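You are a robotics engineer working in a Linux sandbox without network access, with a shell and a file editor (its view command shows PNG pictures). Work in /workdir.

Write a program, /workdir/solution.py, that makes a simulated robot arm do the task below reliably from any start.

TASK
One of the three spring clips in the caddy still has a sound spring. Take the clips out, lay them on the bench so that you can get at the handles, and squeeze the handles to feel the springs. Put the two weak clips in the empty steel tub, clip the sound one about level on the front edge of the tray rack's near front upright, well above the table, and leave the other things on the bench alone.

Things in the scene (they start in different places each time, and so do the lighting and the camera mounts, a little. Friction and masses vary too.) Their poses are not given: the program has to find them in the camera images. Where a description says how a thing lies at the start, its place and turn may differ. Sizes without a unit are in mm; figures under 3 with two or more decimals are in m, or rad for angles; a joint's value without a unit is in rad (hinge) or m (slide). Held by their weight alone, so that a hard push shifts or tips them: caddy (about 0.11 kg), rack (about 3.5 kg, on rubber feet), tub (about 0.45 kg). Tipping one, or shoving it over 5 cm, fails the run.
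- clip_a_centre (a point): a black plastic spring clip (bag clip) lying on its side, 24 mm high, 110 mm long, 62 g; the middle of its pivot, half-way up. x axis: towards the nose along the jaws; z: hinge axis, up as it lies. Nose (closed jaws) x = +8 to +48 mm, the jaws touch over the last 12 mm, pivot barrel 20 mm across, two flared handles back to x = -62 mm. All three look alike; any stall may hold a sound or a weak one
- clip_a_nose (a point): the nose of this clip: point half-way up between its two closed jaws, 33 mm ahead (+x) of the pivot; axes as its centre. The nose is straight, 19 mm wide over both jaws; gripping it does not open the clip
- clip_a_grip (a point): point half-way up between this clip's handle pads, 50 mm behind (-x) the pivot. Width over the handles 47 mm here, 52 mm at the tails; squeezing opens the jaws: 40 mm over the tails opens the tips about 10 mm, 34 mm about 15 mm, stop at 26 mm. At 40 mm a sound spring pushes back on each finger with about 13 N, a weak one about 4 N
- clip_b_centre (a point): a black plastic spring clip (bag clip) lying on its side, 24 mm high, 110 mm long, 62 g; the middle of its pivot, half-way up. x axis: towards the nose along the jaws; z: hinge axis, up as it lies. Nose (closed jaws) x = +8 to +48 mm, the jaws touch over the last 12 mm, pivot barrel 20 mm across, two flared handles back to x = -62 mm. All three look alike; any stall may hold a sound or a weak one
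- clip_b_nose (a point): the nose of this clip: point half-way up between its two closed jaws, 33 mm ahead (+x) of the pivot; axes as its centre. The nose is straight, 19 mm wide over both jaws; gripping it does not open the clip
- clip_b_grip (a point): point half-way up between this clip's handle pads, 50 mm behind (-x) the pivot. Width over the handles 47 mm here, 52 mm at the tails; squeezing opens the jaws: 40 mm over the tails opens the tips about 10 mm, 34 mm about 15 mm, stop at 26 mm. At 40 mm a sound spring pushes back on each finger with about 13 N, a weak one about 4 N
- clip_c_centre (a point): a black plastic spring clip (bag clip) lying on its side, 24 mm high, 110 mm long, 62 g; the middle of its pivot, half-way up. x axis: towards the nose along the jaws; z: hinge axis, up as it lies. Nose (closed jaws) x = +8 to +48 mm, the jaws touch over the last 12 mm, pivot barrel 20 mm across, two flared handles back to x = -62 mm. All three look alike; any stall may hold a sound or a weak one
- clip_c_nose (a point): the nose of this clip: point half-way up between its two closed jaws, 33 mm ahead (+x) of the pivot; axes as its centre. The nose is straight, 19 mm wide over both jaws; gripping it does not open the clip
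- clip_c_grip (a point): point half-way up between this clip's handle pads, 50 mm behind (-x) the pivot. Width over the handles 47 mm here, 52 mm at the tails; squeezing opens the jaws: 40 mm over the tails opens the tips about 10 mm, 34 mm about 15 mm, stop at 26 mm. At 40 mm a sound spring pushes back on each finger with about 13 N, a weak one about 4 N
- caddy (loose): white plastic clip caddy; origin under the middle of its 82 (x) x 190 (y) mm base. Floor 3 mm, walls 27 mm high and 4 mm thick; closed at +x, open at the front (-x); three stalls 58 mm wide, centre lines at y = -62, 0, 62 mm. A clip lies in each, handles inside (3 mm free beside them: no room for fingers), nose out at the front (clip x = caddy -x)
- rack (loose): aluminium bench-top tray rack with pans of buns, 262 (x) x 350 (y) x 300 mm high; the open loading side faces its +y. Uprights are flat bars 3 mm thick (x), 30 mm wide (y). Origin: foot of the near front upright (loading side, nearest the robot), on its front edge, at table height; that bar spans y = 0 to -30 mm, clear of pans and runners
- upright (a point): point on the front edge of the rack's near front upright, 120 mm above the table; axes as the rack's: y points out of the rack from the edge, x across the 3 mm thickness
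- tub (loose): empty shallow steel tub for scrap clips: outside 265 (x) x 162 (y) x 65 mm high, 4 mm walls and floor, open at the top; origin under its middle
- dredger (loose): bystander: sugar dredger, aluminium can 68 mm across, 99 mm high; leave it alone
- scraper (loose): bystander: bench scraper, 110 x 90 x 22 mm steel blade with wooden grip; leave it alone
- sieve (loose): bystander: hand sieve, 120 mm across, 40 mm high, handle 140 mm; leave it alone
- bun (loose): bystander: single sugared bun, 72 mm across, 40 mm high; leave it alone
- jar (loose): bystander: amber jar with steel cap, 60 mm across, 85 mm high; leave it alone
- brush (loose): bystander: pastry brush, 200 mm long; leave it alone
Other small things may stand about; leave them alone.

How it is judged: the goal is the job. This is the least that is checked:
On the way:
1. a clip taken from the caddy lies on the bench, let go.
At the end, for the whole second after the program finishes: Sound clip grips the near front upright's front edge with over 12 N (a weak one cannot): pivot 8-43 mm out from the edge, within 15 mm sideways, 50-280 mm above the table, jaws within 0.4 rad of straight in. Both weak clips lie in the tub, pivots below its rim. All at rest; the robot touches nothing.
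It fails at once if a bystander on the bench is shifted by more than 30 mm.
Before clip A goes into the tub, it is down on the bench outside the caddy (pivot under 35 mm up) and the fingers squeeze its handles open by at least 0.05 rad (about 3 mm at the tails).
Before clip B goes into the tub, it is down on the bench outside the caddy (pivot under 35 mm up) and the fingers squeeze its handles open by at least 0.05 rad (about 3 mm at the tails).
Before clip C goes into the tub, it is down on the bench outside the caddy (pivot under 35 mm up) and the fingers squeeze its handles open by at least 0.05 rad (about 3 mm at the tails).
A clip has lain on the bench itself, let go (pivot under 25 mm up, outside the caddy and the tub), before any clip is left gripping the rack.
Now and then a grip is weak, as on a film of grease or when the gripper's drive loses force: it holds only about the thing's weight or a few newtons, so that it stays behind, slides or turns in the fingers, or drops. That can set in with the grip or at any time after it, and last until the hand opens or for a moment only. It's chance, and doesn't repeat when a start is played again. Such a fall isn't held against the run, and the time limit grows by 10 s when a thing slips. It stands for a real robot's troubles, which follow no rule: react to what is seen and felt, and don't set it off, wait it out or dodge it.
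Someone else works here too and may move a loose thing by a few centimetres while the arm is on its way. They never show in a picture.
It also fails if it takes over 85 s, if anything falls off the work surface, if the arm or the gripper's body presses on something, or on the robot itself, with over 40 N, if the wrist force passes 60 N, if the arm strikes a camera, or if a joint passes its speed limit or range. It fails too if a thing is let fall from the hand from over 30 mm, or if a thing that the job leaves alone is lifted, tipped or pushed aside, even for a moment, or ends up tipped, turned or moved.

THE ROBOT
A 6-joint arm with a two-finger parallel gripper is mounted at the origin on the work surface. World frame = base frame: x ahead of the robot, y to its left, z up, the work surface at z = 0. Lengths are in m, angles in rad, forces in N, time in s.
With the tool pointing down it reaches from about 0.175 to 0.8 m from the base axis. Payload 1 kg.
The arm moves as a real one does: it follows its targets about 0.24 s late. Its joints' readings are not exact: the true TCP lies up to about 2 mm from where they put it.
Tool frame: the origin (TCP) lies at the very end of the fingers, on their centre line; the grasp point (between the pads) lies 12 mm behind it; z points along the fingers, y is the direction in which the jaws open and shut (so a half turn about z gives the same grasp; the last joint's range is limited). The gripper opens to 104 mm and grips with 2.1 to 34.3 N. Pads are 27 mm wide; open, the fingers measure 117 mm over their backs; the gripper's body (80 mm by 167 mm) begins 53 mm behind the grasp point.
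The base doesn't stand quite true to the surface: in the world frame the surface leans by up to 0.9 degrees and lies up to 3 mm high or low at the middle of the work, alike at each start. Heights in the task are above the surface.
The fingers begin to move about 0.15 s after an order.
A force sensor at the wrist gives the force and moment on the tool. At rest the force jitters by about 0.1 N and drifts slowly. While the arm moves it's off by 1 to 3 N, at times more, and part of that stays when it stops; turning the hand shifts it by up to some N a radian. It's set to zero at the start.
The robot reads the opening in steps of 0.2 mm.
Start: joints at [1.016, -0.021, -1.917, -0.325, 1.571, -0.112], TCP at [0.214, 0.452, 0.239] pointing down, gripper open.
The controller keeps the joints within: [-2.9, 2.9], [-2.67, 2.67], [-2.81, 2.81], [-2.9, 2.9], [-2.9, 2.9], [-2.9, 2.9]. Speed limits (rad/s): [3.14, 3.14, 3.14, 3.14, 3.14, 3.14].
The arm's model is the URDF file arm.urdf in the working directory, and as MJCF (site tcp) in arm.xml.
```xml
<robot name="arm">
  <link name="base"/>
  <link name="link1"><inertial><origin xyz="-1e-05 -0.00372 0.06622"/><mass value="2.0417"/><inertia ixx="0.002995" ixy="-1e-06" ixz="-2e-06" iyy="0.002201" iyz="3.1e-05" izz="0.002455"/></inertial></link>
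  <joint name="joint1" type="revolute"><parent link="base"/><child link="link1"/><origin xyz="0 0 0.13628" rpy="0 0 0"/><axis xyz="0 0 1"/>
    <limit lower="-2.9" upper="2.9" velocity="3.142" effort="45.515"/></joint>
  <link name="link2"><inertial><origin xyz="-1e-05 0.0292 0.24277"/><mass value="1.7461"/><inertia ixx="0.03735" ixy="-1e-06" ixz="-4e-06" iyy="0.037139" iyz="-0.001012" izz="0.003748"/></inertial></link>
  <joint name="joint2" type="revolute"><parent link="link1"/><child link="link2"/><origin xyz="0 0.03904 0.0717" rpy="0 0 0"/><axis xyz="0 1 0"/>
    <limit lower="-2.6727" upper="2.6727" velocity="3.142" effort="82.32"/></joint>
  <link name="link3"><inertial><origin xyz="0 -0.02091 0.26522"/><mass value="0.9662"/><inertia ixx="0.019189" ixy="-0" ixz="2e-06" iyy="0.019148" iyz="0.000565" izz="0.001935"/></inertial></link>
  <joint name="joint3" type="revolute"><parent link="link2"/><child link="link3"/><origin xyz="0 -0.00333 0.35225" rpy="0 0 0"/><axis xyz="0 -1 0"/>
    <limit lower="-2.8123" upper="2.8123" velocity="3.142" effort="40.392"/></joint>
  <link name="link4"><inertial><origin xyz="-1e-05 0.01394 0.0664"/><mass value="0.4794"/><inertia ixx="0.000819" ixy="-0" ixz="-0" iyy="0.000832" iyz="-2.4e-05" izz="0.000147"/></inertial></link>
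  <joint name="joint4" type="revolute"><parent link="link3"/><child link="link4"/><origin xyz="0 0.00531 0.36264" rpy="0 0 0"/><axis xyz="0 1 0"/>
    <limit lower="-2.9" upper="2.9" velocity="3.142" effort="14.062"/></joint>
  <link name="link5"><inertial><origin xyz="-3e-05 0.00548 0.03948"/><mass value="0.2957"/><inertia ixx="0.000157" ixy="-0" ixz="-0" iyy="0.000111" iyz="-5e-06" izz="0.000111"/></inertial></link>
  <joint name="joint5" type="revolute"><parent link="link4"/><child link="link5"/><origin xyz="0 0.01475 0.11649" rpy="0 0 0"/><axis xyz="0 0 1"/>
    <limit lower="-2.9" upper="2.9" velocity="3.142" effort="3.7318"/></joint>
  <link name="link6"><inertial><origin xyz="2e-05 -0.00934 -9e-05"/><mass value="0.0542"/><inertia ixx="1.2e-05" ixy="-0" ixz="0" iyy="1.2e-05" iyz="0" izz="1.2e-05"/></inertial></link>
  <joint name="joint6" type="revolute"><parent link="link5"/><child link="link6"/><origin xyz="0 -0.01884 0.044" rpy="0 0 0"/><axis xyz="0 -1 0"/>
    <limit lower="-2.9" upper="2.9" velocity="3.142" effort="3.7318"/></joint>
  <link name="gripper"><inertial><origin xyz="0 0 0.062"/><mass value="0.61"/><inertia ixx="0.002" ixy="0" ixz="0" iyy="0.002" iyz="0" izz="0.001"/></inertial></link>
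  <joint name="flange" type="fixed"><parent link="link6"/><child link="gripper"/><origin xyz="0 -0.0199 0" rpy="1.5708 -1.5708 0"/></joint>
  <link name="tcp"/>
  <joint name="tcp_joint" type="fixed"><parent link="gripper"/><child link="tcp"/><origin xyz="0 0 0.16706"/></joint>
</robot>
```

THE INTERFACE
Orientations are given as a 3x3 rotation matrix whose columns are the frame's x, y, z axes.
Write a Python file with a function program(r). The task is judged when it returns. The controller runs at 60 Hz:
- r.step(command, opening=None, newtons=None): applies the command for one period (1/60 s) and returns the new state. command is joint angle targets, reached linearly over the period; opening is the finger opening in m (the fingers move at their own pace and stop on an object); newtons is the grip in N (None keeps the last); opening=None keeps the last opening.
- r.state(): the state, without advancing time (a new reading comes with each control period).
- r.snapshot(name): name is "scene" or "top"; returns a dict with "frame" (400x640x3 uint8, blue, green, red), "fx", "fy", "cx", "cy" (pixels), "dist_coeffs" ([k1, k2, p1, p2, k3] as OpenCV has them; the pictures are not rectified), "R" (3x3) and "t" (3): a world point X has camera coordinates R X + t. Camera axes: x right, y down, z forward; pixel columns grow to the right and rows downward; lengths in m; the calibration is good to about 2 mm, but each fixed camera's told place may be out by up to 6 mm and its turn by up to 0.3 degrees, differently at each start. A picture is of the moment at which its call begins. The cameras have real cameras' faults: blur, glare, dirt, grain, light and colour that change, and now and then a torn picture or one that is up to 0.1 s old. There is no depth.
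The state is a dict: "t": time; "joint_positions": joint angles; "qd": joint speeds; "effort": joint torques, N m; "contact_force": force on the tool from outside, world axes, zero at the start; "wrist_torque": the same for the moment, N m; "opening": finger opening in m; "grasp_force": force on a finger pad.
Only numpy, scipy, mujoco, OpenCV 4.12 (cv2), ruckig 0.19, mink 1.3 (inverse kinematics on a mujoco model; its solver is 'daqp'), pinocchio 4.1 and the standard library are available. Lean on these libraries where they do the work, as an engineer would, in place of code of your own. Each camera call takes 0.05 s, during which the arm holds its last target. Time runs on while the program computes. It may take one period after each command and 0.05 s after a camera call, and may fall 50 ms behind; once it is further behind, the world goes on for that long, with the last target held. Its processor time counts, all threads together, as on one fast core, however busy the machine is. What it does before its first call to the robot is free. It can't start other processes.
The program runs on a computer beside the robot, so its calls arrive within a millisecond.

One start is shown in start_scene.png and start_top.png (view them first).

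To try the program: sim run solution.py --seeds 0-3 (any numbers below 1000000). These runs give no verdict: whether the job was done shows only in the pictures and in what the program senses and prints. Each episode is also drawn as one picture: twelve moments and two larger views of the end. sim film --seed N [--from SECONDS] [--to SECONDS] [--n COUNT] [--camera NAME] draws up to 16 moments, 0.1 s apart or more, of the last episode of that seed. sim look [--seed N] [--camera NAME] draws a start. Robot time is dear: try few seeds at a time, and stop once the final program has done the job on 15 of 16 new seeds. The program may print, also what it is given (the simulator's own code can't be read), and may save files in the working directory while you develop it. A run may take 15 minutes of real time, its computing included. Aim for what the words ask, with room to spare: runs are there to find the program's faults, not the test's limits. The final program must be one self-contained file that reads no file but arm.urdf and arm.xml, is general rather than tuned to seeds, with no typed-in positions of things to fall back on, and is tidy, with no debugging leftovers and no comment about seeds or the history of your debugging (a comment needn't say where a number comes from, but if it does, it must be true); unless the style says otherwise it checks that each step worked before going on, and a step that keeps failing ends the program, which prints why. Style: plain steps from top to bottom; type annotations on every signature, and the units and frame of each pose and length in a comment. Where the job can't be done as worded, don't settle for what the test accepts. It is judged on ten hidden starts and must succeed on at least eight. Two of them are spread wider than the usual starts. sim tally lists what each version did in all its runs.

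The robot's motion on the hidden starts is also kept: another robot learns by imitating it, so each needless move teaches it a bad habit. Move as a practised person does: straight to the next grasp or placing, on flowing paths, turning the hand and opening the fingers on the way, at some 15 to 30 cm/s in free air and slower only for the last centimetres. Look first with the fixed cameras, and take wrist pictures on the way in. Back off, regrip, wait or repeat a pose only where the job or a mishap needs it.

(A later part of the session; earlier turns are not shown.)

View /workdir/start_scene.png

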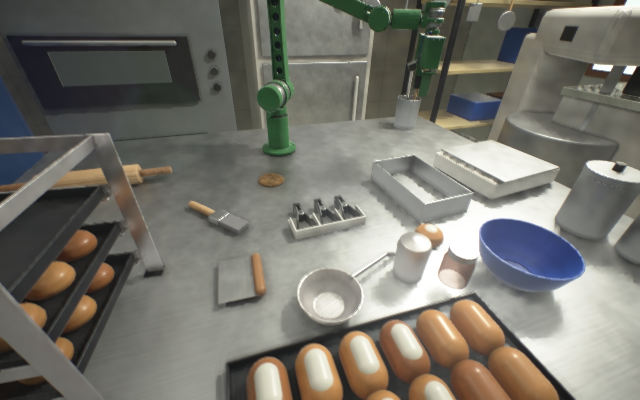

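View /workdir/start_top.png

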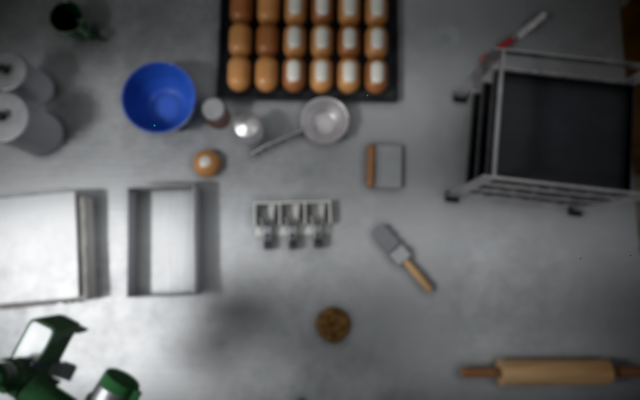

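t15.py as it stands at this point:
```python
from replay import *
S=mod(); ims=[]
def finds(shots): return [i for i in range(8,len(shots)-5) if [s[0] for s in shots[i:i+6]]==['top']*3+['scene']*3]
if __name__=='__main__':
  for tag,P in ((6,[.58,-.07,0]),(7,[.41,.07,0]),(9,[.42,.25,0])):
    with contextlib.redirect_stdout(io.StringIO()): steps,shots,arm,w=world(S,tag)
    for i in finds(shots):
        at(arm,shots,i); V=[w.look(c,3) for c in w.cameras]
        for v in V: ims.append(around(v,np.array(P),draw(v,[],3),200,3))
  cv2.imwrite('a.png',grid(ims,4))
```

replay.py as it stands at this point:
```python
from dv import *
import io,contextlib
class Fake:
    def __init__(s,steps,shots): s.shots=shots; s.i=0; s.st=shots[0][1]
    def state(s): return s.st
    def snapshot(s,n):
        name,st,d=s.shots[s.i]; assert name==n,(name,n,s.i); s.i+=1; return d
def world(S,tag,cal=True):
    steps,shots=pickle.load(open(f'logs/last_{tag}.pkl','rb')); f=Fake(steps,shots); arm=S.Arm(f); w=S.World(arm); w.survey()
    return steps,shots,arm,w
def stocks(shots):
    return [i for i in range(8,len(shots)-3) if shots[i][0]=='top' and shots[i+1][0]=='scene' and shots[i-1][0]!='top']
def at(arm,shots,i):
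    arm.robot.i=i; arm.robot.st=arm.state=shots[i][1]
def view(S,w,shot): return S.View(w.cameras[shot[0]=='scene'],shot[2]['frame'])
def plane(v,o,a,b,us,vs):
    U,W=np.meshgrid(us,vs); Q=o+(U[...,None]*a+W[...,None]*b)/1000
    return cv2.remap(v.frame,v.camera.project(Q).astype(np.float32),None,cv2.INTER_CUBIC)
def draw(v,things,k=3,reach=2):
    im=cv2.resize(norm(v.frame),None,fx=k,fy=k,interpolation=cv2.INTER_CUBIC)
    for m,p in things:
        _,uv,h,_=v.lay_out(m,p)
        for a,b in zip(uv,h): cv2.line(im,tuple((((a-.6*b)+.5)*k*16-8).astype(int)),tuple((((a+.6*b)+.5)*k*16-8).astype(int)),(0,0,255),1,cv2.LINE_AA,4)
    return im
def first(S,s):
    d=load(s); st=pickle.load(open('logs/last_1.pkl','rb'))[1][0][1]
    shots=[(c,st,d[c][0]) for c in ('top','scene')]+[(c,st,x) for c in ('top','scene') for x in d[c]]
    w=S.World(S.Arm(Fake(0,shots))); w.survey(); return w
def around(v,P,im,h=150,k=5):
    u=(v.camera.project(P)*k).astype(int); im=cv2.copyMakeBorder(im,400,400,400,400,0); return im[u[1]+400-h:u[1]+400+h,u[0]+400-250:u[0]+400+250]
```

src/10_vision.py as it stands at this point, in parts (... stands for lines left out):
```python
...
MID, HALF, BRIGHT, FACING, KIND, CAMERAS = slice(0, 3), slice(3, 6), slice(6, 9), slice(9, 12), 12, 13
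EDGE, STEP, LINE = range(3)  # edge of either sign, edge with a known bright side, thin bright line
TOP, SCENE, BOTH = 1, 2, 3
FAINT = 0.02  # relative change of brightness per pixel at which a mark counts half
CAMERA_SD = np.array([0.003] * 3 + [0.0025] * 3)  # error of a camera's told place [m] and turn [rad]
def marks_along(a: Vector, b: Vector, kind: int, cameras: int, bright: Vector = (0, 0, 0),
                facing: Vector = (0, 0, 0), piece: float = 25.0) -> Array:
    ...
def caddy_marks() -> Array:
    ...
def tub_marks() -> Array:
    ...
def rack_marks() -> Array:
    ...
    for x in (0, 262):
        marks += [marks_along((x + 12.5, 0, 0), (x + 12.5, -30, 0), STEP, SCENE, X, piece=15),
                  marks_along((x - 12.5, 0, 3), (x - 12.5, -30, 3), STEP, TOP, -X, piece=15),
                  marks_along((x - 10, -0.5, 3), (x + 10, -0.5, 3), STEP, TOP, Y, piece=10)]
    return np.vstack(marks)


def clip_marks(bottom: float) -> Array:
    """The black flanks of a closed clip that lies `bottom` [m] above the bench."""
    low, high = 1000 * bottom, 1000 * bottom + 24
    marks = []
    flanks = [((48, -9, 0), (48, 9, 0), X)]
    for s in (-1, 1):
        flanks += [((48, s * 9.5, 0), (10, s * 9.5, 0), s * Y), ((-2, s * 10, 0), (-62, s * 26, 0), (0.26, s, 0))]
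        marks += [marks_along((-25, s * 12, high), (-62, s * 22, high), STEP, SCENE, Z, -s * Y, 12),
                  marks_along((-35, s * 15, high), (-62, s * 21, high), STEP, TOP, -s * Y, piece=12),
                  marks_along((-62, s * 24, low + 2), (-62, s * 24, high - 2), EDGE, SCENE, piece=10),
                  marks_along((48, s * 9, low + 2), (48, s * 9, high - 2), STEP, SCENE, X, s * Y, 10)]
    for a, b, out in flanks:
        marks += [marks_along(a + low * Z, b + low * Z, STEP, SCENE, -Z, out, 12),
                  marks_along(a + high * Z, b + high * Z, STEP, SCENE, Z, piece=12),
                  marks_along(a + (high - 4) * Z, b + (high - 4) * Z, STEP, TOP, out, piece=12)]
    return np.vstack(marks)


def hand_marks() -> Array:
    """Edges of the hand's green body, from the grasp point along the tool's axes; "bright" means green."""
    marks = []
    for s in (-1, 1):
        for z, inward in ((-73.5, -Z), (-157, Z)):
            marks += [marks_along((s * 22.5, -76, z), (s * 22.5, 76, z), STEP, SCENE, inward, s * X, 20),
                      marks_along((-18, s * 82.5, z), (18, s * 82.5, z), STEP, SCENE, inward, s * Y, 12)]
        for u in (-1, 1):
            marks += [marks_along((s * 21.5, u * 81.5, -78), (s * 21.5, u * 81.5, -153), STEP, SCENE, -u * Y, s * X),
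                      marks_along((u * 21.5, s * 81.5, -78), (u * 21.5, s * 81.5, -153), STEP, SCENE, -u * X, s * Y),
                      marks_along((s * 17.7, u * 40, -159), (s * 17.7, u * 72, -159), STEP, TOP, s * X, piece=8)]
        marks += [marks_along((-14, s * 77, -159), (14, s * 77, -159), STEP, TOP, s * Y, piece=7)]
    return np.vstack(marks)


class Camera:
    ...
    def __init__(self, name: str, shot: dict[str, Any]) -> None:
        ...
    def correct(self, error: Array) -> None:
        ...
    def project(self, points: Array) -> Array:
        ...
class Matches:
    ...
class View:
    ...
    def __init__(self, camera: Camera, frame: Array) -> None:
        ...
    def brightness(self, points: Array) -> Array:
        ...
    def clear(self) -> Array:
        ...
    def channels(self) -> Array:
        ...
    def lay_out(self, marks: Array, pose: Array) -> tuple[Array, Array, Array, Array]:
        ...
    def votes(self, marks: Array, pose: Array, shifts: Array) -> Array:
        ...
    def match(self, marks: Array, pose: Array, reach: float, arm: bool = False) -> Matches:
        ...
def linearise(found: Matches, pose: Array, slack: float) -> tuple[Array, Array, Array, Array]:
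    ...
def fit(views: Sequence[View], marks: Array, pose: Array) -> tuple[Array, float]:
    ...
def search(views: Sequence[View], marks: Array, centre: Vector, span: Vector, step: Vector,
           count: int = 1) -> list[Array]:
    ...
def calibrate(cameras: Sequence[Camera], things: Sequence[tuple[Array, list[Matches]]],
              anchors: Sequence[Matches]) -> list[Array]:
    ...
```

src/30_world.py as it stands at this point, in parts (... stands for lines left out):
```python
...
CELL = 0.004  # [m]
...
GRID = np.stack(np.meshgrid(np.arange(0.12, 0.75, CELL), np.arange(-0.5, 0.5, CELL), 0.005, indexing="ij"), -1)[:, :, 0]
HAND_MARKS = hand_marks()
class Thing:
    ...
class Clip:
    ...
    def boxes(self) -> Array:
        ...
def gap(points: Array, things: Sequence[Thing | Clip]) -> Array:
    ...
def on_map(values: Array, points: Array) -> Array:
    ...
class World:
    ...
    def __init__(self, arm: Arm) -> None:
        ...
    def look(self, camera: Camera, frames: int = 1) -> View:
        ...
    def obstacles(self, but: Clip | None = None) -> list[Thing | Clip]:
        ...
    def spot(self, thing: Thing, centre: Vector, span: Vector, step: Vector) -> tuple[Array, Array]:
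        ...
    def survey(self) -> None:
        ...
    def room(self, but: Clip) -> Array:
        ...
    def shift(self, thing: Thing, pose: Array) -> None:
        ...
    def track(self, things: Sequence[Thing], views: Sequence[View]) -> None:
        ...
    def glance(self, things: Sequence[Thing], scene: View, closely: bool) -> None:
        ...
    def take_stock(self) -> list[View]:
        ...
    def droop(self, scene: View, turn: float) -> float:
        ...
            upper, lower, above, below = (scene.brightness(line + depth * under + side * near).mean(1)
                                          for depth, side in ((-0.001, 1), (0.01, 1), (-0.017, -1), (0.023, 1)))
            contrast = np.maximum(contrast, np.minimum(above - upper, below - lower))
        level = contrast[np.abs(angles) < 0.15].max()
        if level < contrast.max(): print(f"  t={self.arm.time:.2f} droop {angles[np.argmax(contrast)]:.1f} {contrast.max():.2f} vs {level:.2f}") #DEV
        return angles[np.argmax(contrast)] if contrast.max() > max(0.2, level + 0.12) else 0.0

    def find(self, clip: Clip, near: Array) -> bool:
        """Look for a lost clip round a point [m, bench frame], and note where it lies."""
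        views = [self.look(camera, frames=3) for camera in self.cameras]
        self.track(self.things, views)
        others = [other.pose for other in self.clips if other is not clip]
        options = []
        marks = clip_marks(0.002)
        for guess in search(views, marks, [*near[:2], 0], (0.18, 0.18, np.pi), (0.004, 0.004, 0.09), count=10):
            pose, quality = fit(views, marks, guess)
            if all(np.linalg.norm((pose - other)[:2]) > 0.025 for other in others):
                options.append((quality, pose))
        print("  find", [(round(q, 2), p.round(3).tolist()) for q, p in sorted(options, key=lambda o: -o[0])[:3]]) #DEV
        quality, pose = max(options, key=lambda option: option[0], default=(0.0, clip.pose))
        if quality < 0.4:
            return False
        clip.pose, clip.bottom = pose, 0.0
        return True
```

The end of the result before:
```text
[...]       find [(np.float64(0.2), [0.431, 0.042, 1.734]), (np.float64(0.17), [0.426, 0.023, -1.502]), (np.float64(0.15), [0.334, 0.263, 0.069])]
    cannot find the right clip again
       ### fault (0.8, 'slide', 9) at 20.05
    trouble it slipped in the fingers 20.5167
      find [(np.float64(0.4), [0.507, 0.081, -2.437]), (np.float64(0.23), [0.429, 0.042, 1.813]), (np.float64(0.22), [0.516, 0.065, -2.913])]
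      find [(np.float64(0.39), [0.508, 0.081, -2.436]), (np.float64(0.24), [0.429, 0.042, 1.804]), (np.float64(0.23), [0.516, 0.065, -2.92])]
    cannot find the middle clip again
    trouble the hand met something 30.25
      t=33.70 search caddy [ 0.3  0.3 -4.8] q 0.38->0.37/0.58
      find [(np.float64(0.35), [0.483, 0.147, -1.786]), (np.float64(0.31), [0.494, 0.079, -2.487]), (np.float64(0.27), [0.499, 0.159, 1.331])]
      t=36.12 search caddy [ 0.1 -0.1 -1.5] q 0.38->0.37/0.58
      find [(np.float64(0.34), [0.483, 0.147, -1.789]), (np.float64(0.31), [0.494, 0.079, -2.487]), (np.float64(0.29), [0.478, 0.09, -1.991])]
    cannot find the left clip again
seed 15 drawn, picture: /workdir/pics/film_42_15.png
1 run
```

```bash
cd /workdir; cat > t16.py <<'E'
from replay import *
from t15 import finds
S=mod(); ims=[]; D=[]
for tag in (6,7,9,11,12,13,15):
    with contextlib.redirect_stdout(io.StringIO()): steps,shots,arm,w=world(S,tag)
    F=finds(shots); st=[i for i in stocks(shots) if abs(shots[i][1]['qd']).max()<.05]
    with contextlib.redirect_stdout(io.StringIO()): at(arm,shots,st[0]); w.take_stock()
    for n,i in enumerate(F):
        at(arm,shots,i); V=[w.look(c,3) for c in w.cameras]
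        D.append((tag,n,[v.frame for v in V],[v.frame for v in w.first_views],[(c.name,shots[k][2],c.error) for k,c in enumerate(w.cameras)]))
        if tag>9 and n%2==0 and n<4:
            for v in V: ims.append(around(v,np.array([.43,.05,0]),draw(v,[],4),200,4))
pickle.dump(D,open('finds.pkl','wb'))
cv2.imwrite('a.png',grid(ims,4))
E
python t16.py
```

View /workdir/a.png

```text
Traceback (most recent call last):
  File "/workdir/t16.py", line 7, in <module>
    with contextlib.redirect_stdout(io.StringIO()): at(arm,shots,st[0]); w.take_stock()
                                                                 ~~^^^
IndexError: list index out of range
```

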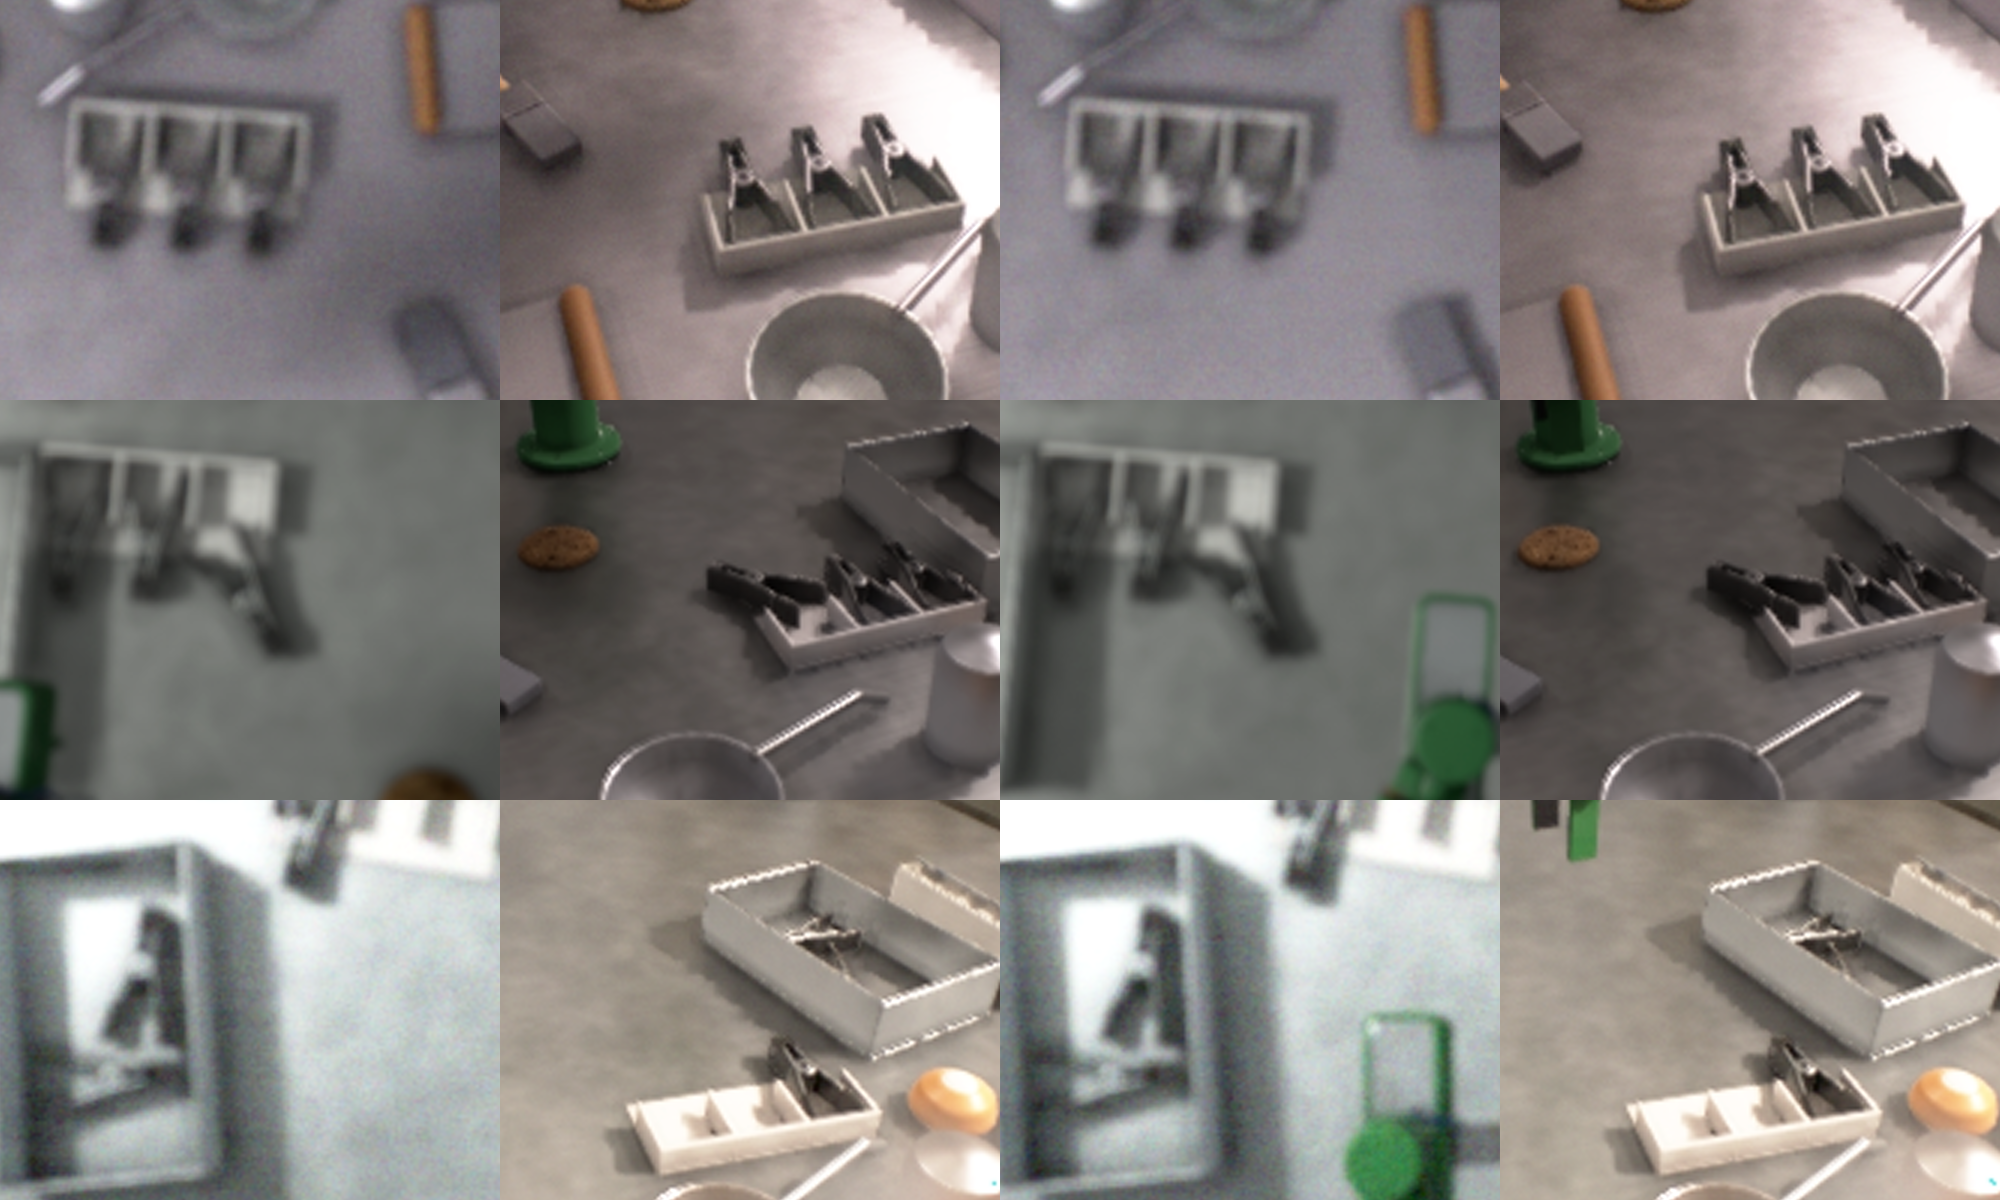

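```bash
cd /workdir; python - <<'E'
s=open('replay.py').read()
s=s.replace("and shots[i-1][0]!='top']","and abs(shots[i][1]['qd']).max()<.06 and shots[i][1]['opening']<.04 and shots[i+1][1]['t']-shots[i][1]['t']<.07]")
open('replay.py','w').write(s)
E
python t16.py
```

View /workdir/a.png

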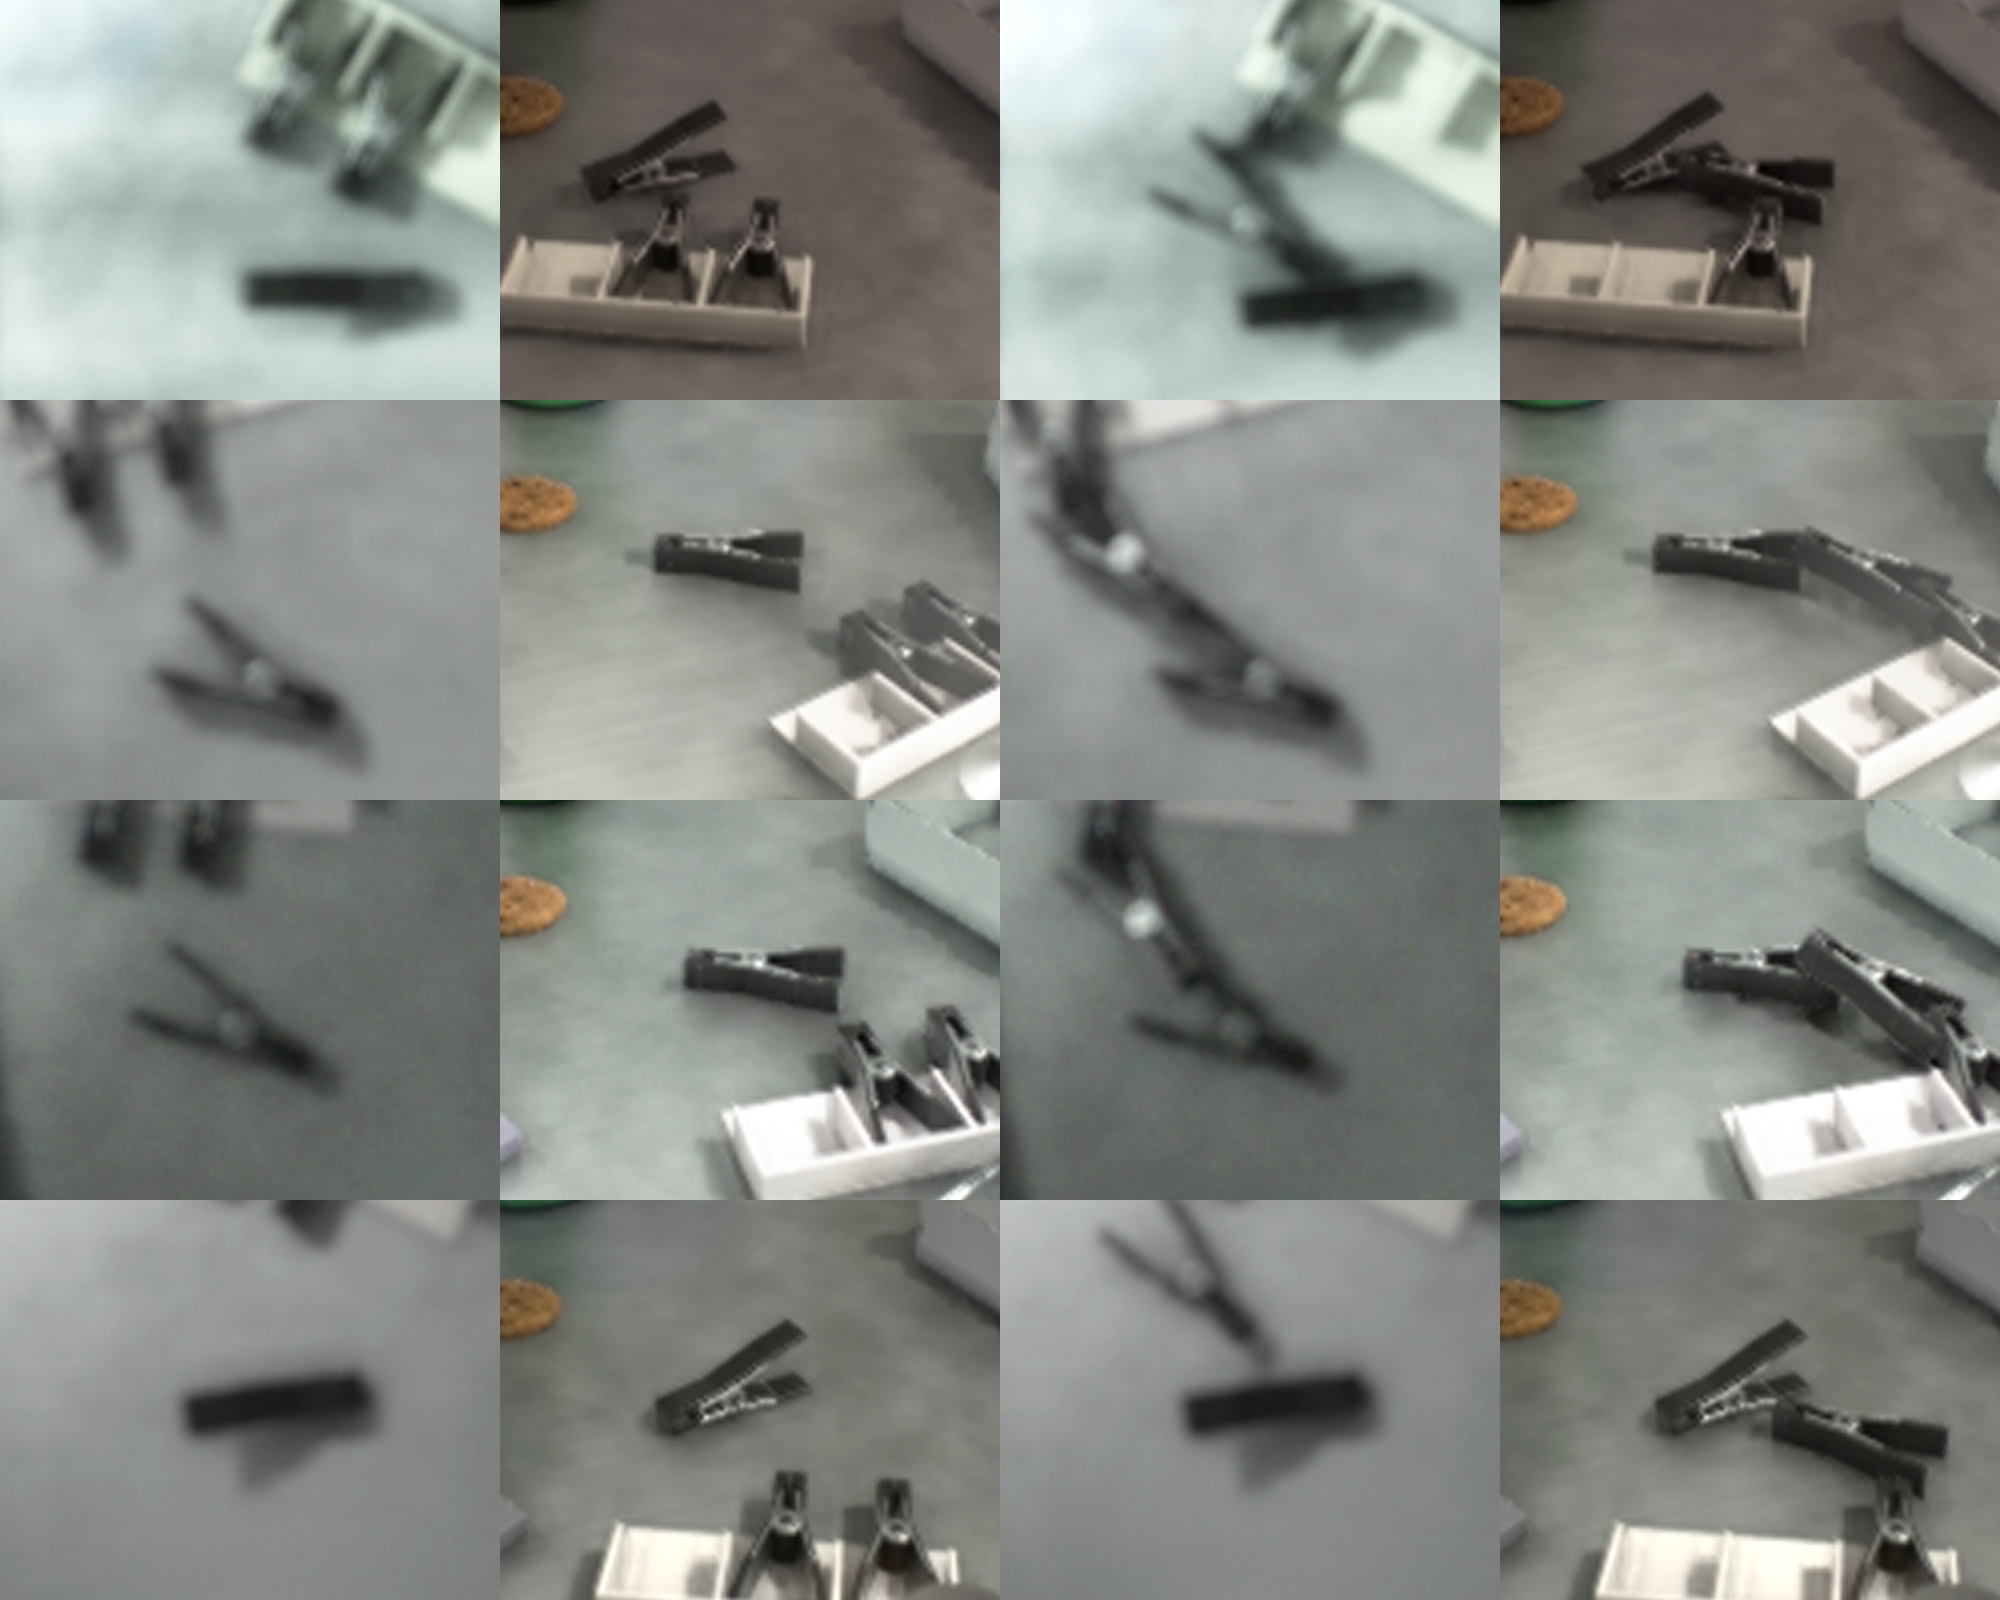

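```bash
cd /workdir; python - <<'E'
s=open('src/10_vision.py').read()
a=s.index('def clip_marks'); b=s.index('def hand_marks')
s=s[:a]+'''def flat_clip_marks() -> Array:
    """The black flanks of a closed clip that lies on its side."""
    marks = []
    flanks = [((48, -9, 0), (48, 9, 0), X)]
    for s in (-1, 1):
        flanks += [((48, s * 9.5, 0), (10, s * 9.5, 0), s * Y), ((-2, s * 10, 0), (-62, s * 26, 0), (0.26, s, 0))]
        marks += [marks_along((-35, s * 12, 22), (-62, s * 19, 22), STEP, TOP, -s * Y, piece=12),
                  marks_along((-62, s * 24, 3), (-62, s * 24, 23), STEP, SCENE, -X, piece=10),
                  marks_along((48, s * 9, 3), (48, s * 9, 23), STEP, SCENE, X, s * Y, 10)]
    for a, b, out in flanks:
        marks += [marks_along(a + Z, b + Z, STEP, SCENE, -Z, out, 12),
                  marks_along(a + 25 * Z, b + 25 * Z, STEP, SCENE, Z, np.negative(out), 12),
                  marks_along(a + 21 * Z, b + 21 * Z, STEP, TOP, out, piece=12)]
    return np.vstack(marks)


def edgewise_clip_marks() -> Array:
    """The outline of a closed clip that stands on one jaw and one handle, with its hinge level."""
    marks = [marks_along((48, -10, 17), (48, 10, 17), STEP, TOP, X, piece=7),
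             marks_along((-59, -10, 51), (-59, 10, 51), STEP, BOTH, -X + Z / 2, piece=7),
             marks_along((-64, -10, 1), (-64, 10, 1), STEP, SCENE, -X, piece=10)]
    for s in (-1, 1):
        for a, b in (((48, s * 12, 19), (6, s * 12, 25)), ((0, s * 12, 26), (-58, s * 12, 51))):
            marks += [marks_along(a, b, STEP, TOP, s * Y, piece=12), marks_along(a, b, STEP, SCENE, Z, -s * Y, 12)]
        marks += [marks_along((-28, s * 12, 34), (-58, s * 12, 47), STEP, SCENE, -Z, s * Y, 12),
                  marks_along((48, s * 12, 1), (-62, s * 12, 1), STEP, SCENE, -Z, s * Y, 14),
                  marks_along((48, s * 12, 2), (48, s * 12, 18), STEP, SCENE, X, s * Y, 8)]
    return np.vstack(marks)


'''+s[b:]
open('src/10_vision.py','w').write(s)
s=open('src/30_world.py').read()
a=s.index('    def find(')
s=s[:a]+'''    def find(self, clip: Clip, near: Array) -> bool:
        """Look for a lost clip round a point [m, bench frame], and note how it lies."""
        views = [self.look(camera, frames=3) for camera in self.cameras]
        self.track(self.things, views)
        others = [other for other in self.clips if other is not clip]
        options = []
        for edgewise, marks in ((False, flat_clip_marks()), (True, edgewise_clip_marks())):
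            for guess in search(views, marks, [*near[:2], 0], (0.18, 0.18, np.pi), (0.004, 0.004, 0.09), count=10):
                pose, _ = fit(views, marks, guess)
                spine = put(pose, np.linspace((-0.03, 0, 0.012), (0.044, 0, 0.012), 16))
                # Away from the caddy, a clip makes its place darker than it was at first.
                darker = np.mean([np.mean(old.brightness(spine) - new.brightness(spine)) - np.log(old.grey.mean() / new.grey.mean())
                                  for old, new in zip(self.first_views, views)])
                new = darker > 0.1 or gap(spine, [self.caddy]).min() < 0.012
                if new and np.median(gap(spine, others)) > 0.008:
                    options.append((np.mean([view.votes(marks, pose, np.zeros((1, 2))) for view in views]), edgewise, pose, darker))
        print("  find", [(round(float(q), 2), int(e), p.round(3).tolist(), round(float(d), 2)) for q, e, p, d in sorted(options, key=lambda o: -o[0])[:4]]) #DEV
        evidence, edgewise, pose, _ = max(options, key=lambda option: option[0], default=(0.0, False, clip.pose, 0))
        if evidence < 0.5:
            return False
        clip.place, clip.pose, clip.bottom = "edge" if edgewise else "heap", pose, 0.0
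        return True


'''
open('src/30_world.py','w').write(s)
E
cat > t16.py <<'E'
from replay import *
from t15 import finds
import time
S=mod(); ims=[]
for tag in sys.argv[1:]:
    tag=int(tag)
    with contextlib.redirect_stdout(io.StringIO()): steps,shots,arm,w=world(S,tag)
    F=finds(shots); st=stocks(shots)
    with contextlib.redirect_stdout(io.StringIO()): at(arm,shots,st[0]); w.take_stock()
    for n,i in enumerate(F[:4]):
        k=n//2 if tag>9 else int(tag==9); clip=w.clips[k]; clip.place='hand'
        at(arm,shots,i); near=np.array({6:[.55,-.07,0],9:[.42,.3,0]}.get(tag,[.42,.04,0])); print(tag,n,end=''); t=time.time(); ok=w.find(clip,near)
        at(arm,shots,i); V=[w.look(c,3) for c in w.cameras]
        if n%2==0:
          for v in V: ims.append(around(v,near,draw(v,[(S.edgewise_clip_marks() if clip.place=='edge' else S.flat_clip_marks(),clip.pose)],4),170,4))
        # the same scene with this clip known: what would be found if there were no lost clip here
        if ok and n%2:
            at(arm,shots,i); print('   without:',end=''); w.find(S.Clip('x','hand',np.zeros(3),0),near)
print(time.time()-t)
cv2.imwrite('a.png',grid(ims,4))
E
python t16.py 6 7 9 11 12 13 15 | grep -v 'search\|track'
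```

View /workdir/a.png

```text
6 0  find [(0.58, 0, [0.566, -0.077, 3.067], -0.02), (0.57, 0, [0.58, -0.078, -3.171], -0.01), (0.54, 1, [0.576, -0.083, 2.962], -0.01), (0.5, 0, [0.665, 0.016, 1.369], -0.01)]
6 1  find [(0.58, 0, [0.567, -0.077, 3.064], -0.09), (0.56, 0, [0.58, -0.077, -3.182], -0.07), (0.53, 1, [0.576, -0.083, 2.96], -0.09), (0.51, 0, [0.577, -0.095, 2.648], -0.04)]
   without:  find [(0.51, 1, [0.665, 0.005, 1.577], 0.01), (0.47, 0, [0.662, 0.017, 1.376], -0.02)]
  find [(0.63, 0, [0.413, 0.069, -2.559], 0.58), (0.62, 0, [0.422, 0.049, -2.985], 0.58), (0.6, 1, [0.414, 0.053, -2.986], 0.64), (0.54, 1, [0.42, 0.044, 3.051], 0.6)]
  find [(0.63, 0, [0.422, 0.047, -2.879], 0.65), (0.62, 0, [0.41, 0.07, -2.548], 0.6), (0.59, 1, [0.426, 0.051, 0.302], 0.42), (0.56, 1, [0.425, 0.044, 3.07], 0.67)]
   without:  find [(0.48, 0, [0.42, 0.087, 1.071], 0.55), (0.41, 1, [0.423, 0.104, 1.653], 0.53)]
9 0  find [(0.44, 1, [0.551, 0.185, 2.922], -0.06), (0.42, 0, [0.566, 0.174, -0.478], -0.2), (0.4, 1, [0.559, 0.174, -0.446], -0.2)]
9 1  find [(0.5, 1, [0.554, 0.185, 2.94], -0.01), (0.44, 0, [0.565, 0.174, -0.479], -0.18), (0.39, 1, [0.558, 0.175, -0.46], -0.16)]
11 0  find [(0.78, 1, [0.376, -0.01, -1.572], 0.57), (0.72, 1, [0.377, -0.009, -1.494], 0.58), (0.59, 1, [0.377, -0.032, -1.714], 0.48), (0.57, 0, [0.372, -0.013, -1.394], 0.51)]
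11 1  find [(0.76, 1, [0.373, -0.009, -1.636], 0.67), (0.65, 1, [0.38, -0.008, -1.425], 0.66), (0.6, 1, [0.377, -0.031, -1.711], 0.57), (0.54, 0, [0.372, -0.013, -1.391], 0.61)]
   without:  find []
11 2  find [(0.58, 0, [0.415, 0.044, -2.226], 0.61), (0.53, 1, [0.422, 0.036, -2.56], 0.7), (0.53, 0, [0.44, 0.048, 0.694], 0.65), (0.53, 1, [0.425, 0.03, 0.665], 0.6)]
11 3  find [(0.56, 0, [0.415, 0.044, -2.227], 0.61), (0.55, 1, [0.427, 0.034, 0.604], 0.58), (0.53, 0, [0.424, 0.032, -2.762], 0.66), (0.51, 1, [0.422, 0.037, -2.558], 0.69)]
   without:  find []
12 0  find [(0.69, 0, [0.384, 0.041, -2.033], 0.58), (0.62, 1, [0.391, 0.037, -2.355], 0.61), (0.53, 0, [0.396, 0.031, -2.48], 0.55), (0.52, 0, [0.396, 0.052, 0.915], 0.51)]
12 1  find [(0.68, 0, [0.383, 0.04, -2.035], 0.58), (0.62, 1, [0.39, 0.039, -2.323], 0.61), (0.52, 0, [0.396, 0.053, 0.889], 0.5), (0.51, 0, [0.396, 0.03, -2.484], 0.55)]
   without:  find []
12 2  find [(0.51, 1, [0.421, 0.098, 1.045], 0.52), (0.47, 0, [0.45, 0.115, -2.377], 0.37), (0.46, 0, [0.431, 0.124, 0.936], 0.43), (0.46, 1, [0.452, 0.107, 0.787], 0.26)]
12 3  find [(0.5, 1, [0.421, 0.098, 1.047], 0.52), (0.47, 1, [0.456, 0.115, -2.52], 0.34), (0.47, 0, [0.435, 0.132, -2.624], 0.32), (0.44, 1, [0.431, 0.12, 1.161], 0.44)]
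13 0  find [(0.72, 0, [0.415, 0.056, -2.103], 0.55), (0.62, 1, [0.424, 0.051, -2.433], 0.65), (0.52, 0, [0.426, 0.044, -2.553], 0.61), (0.52, 0, [0.432, 0.061, 1.045], 0.55)]
13 1  find [(0.71, 0, [0.414, 0.056, -2.103], 0.56), (0.6, 1, [0.425, 0.051, -2.423], 0.67), (0.54, 0, [0.397, 0.03, -2.082], 0.53), (0.52, 0, [0.427, 0.045, -2.56], 0.62)]
   without:  find [(0.49, 1, [0.592, -0.034, 2.944], -0.01)]
13 2  find [(0.6, 1, [0.492, 0.102, 0.433], 0.46), (0.56, 1, [0.483, 0.104, -2.588], 0.47), (0.51, 0, [0.497, 0.104, 0.383], 0.41), (0.51, 1, [0.593, -0.034, 2.953], -0.02)]
13 3  find [(0.58, 1, [0.492, 0.103, 0.463], 0.43), (0.57, 1, [0.483, 0.104, -2.578], 0.46), (0.52, 0, [0.495, 0.102, 0.329], 0.37), (0.48, 1, [0.472, 0.089, 0.526], 0.56)]
   without:  find [(0.46, 1, [0.49, 0.131, -3.044], 0.23)]
15 0  find [(0.76, 1, [0.429, 0.027, -1.446], 0.69), (0.76, 1, [0.432, 0.027, -1.354], 0.67), (0.58, 0, [0.432, 0.025, -1.429], 0.68), (0.56, 1, [0.428, 0.042, 1.663], 0.67)]
15 1  find [(0.78, 1, [0.429, 0.027, -1.449], 0.69), (0.76, 1, [0.432, 0.027, -1.352], 0.67), (0.58, 1, [0.437, 0.014, -1.445], 0.61), (0.56, 1, [0.428, 0.042, 1.663], 0.66)]
   without:  find [(0.47, 0, [0.568, -0.012, 2.975], -0.01)]
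  find [(0.68, 0, [0.507, 0.081, -2.424], 0.55), (0.63, 1, [0.511, 0.075, -2.711], 0.66), (0.58, 0, [0.484, 0.062, -2.406], 0.58), (0.55, 1, [0.526, 0.073, 0.463], 0.46)]
15 3  find [(0.69, 0, [0.507, 0.081, -2.424], 0.56), (0.64, 1, [0.511, 0.075, -2.714], 0.67), (0.57, 0, [0.484, 0.062, -2.406], 0.59), (0.57, 1, [0.525, 0.073, 0.461], 0.46)]
   without:  find []
1.2585644721984863
```

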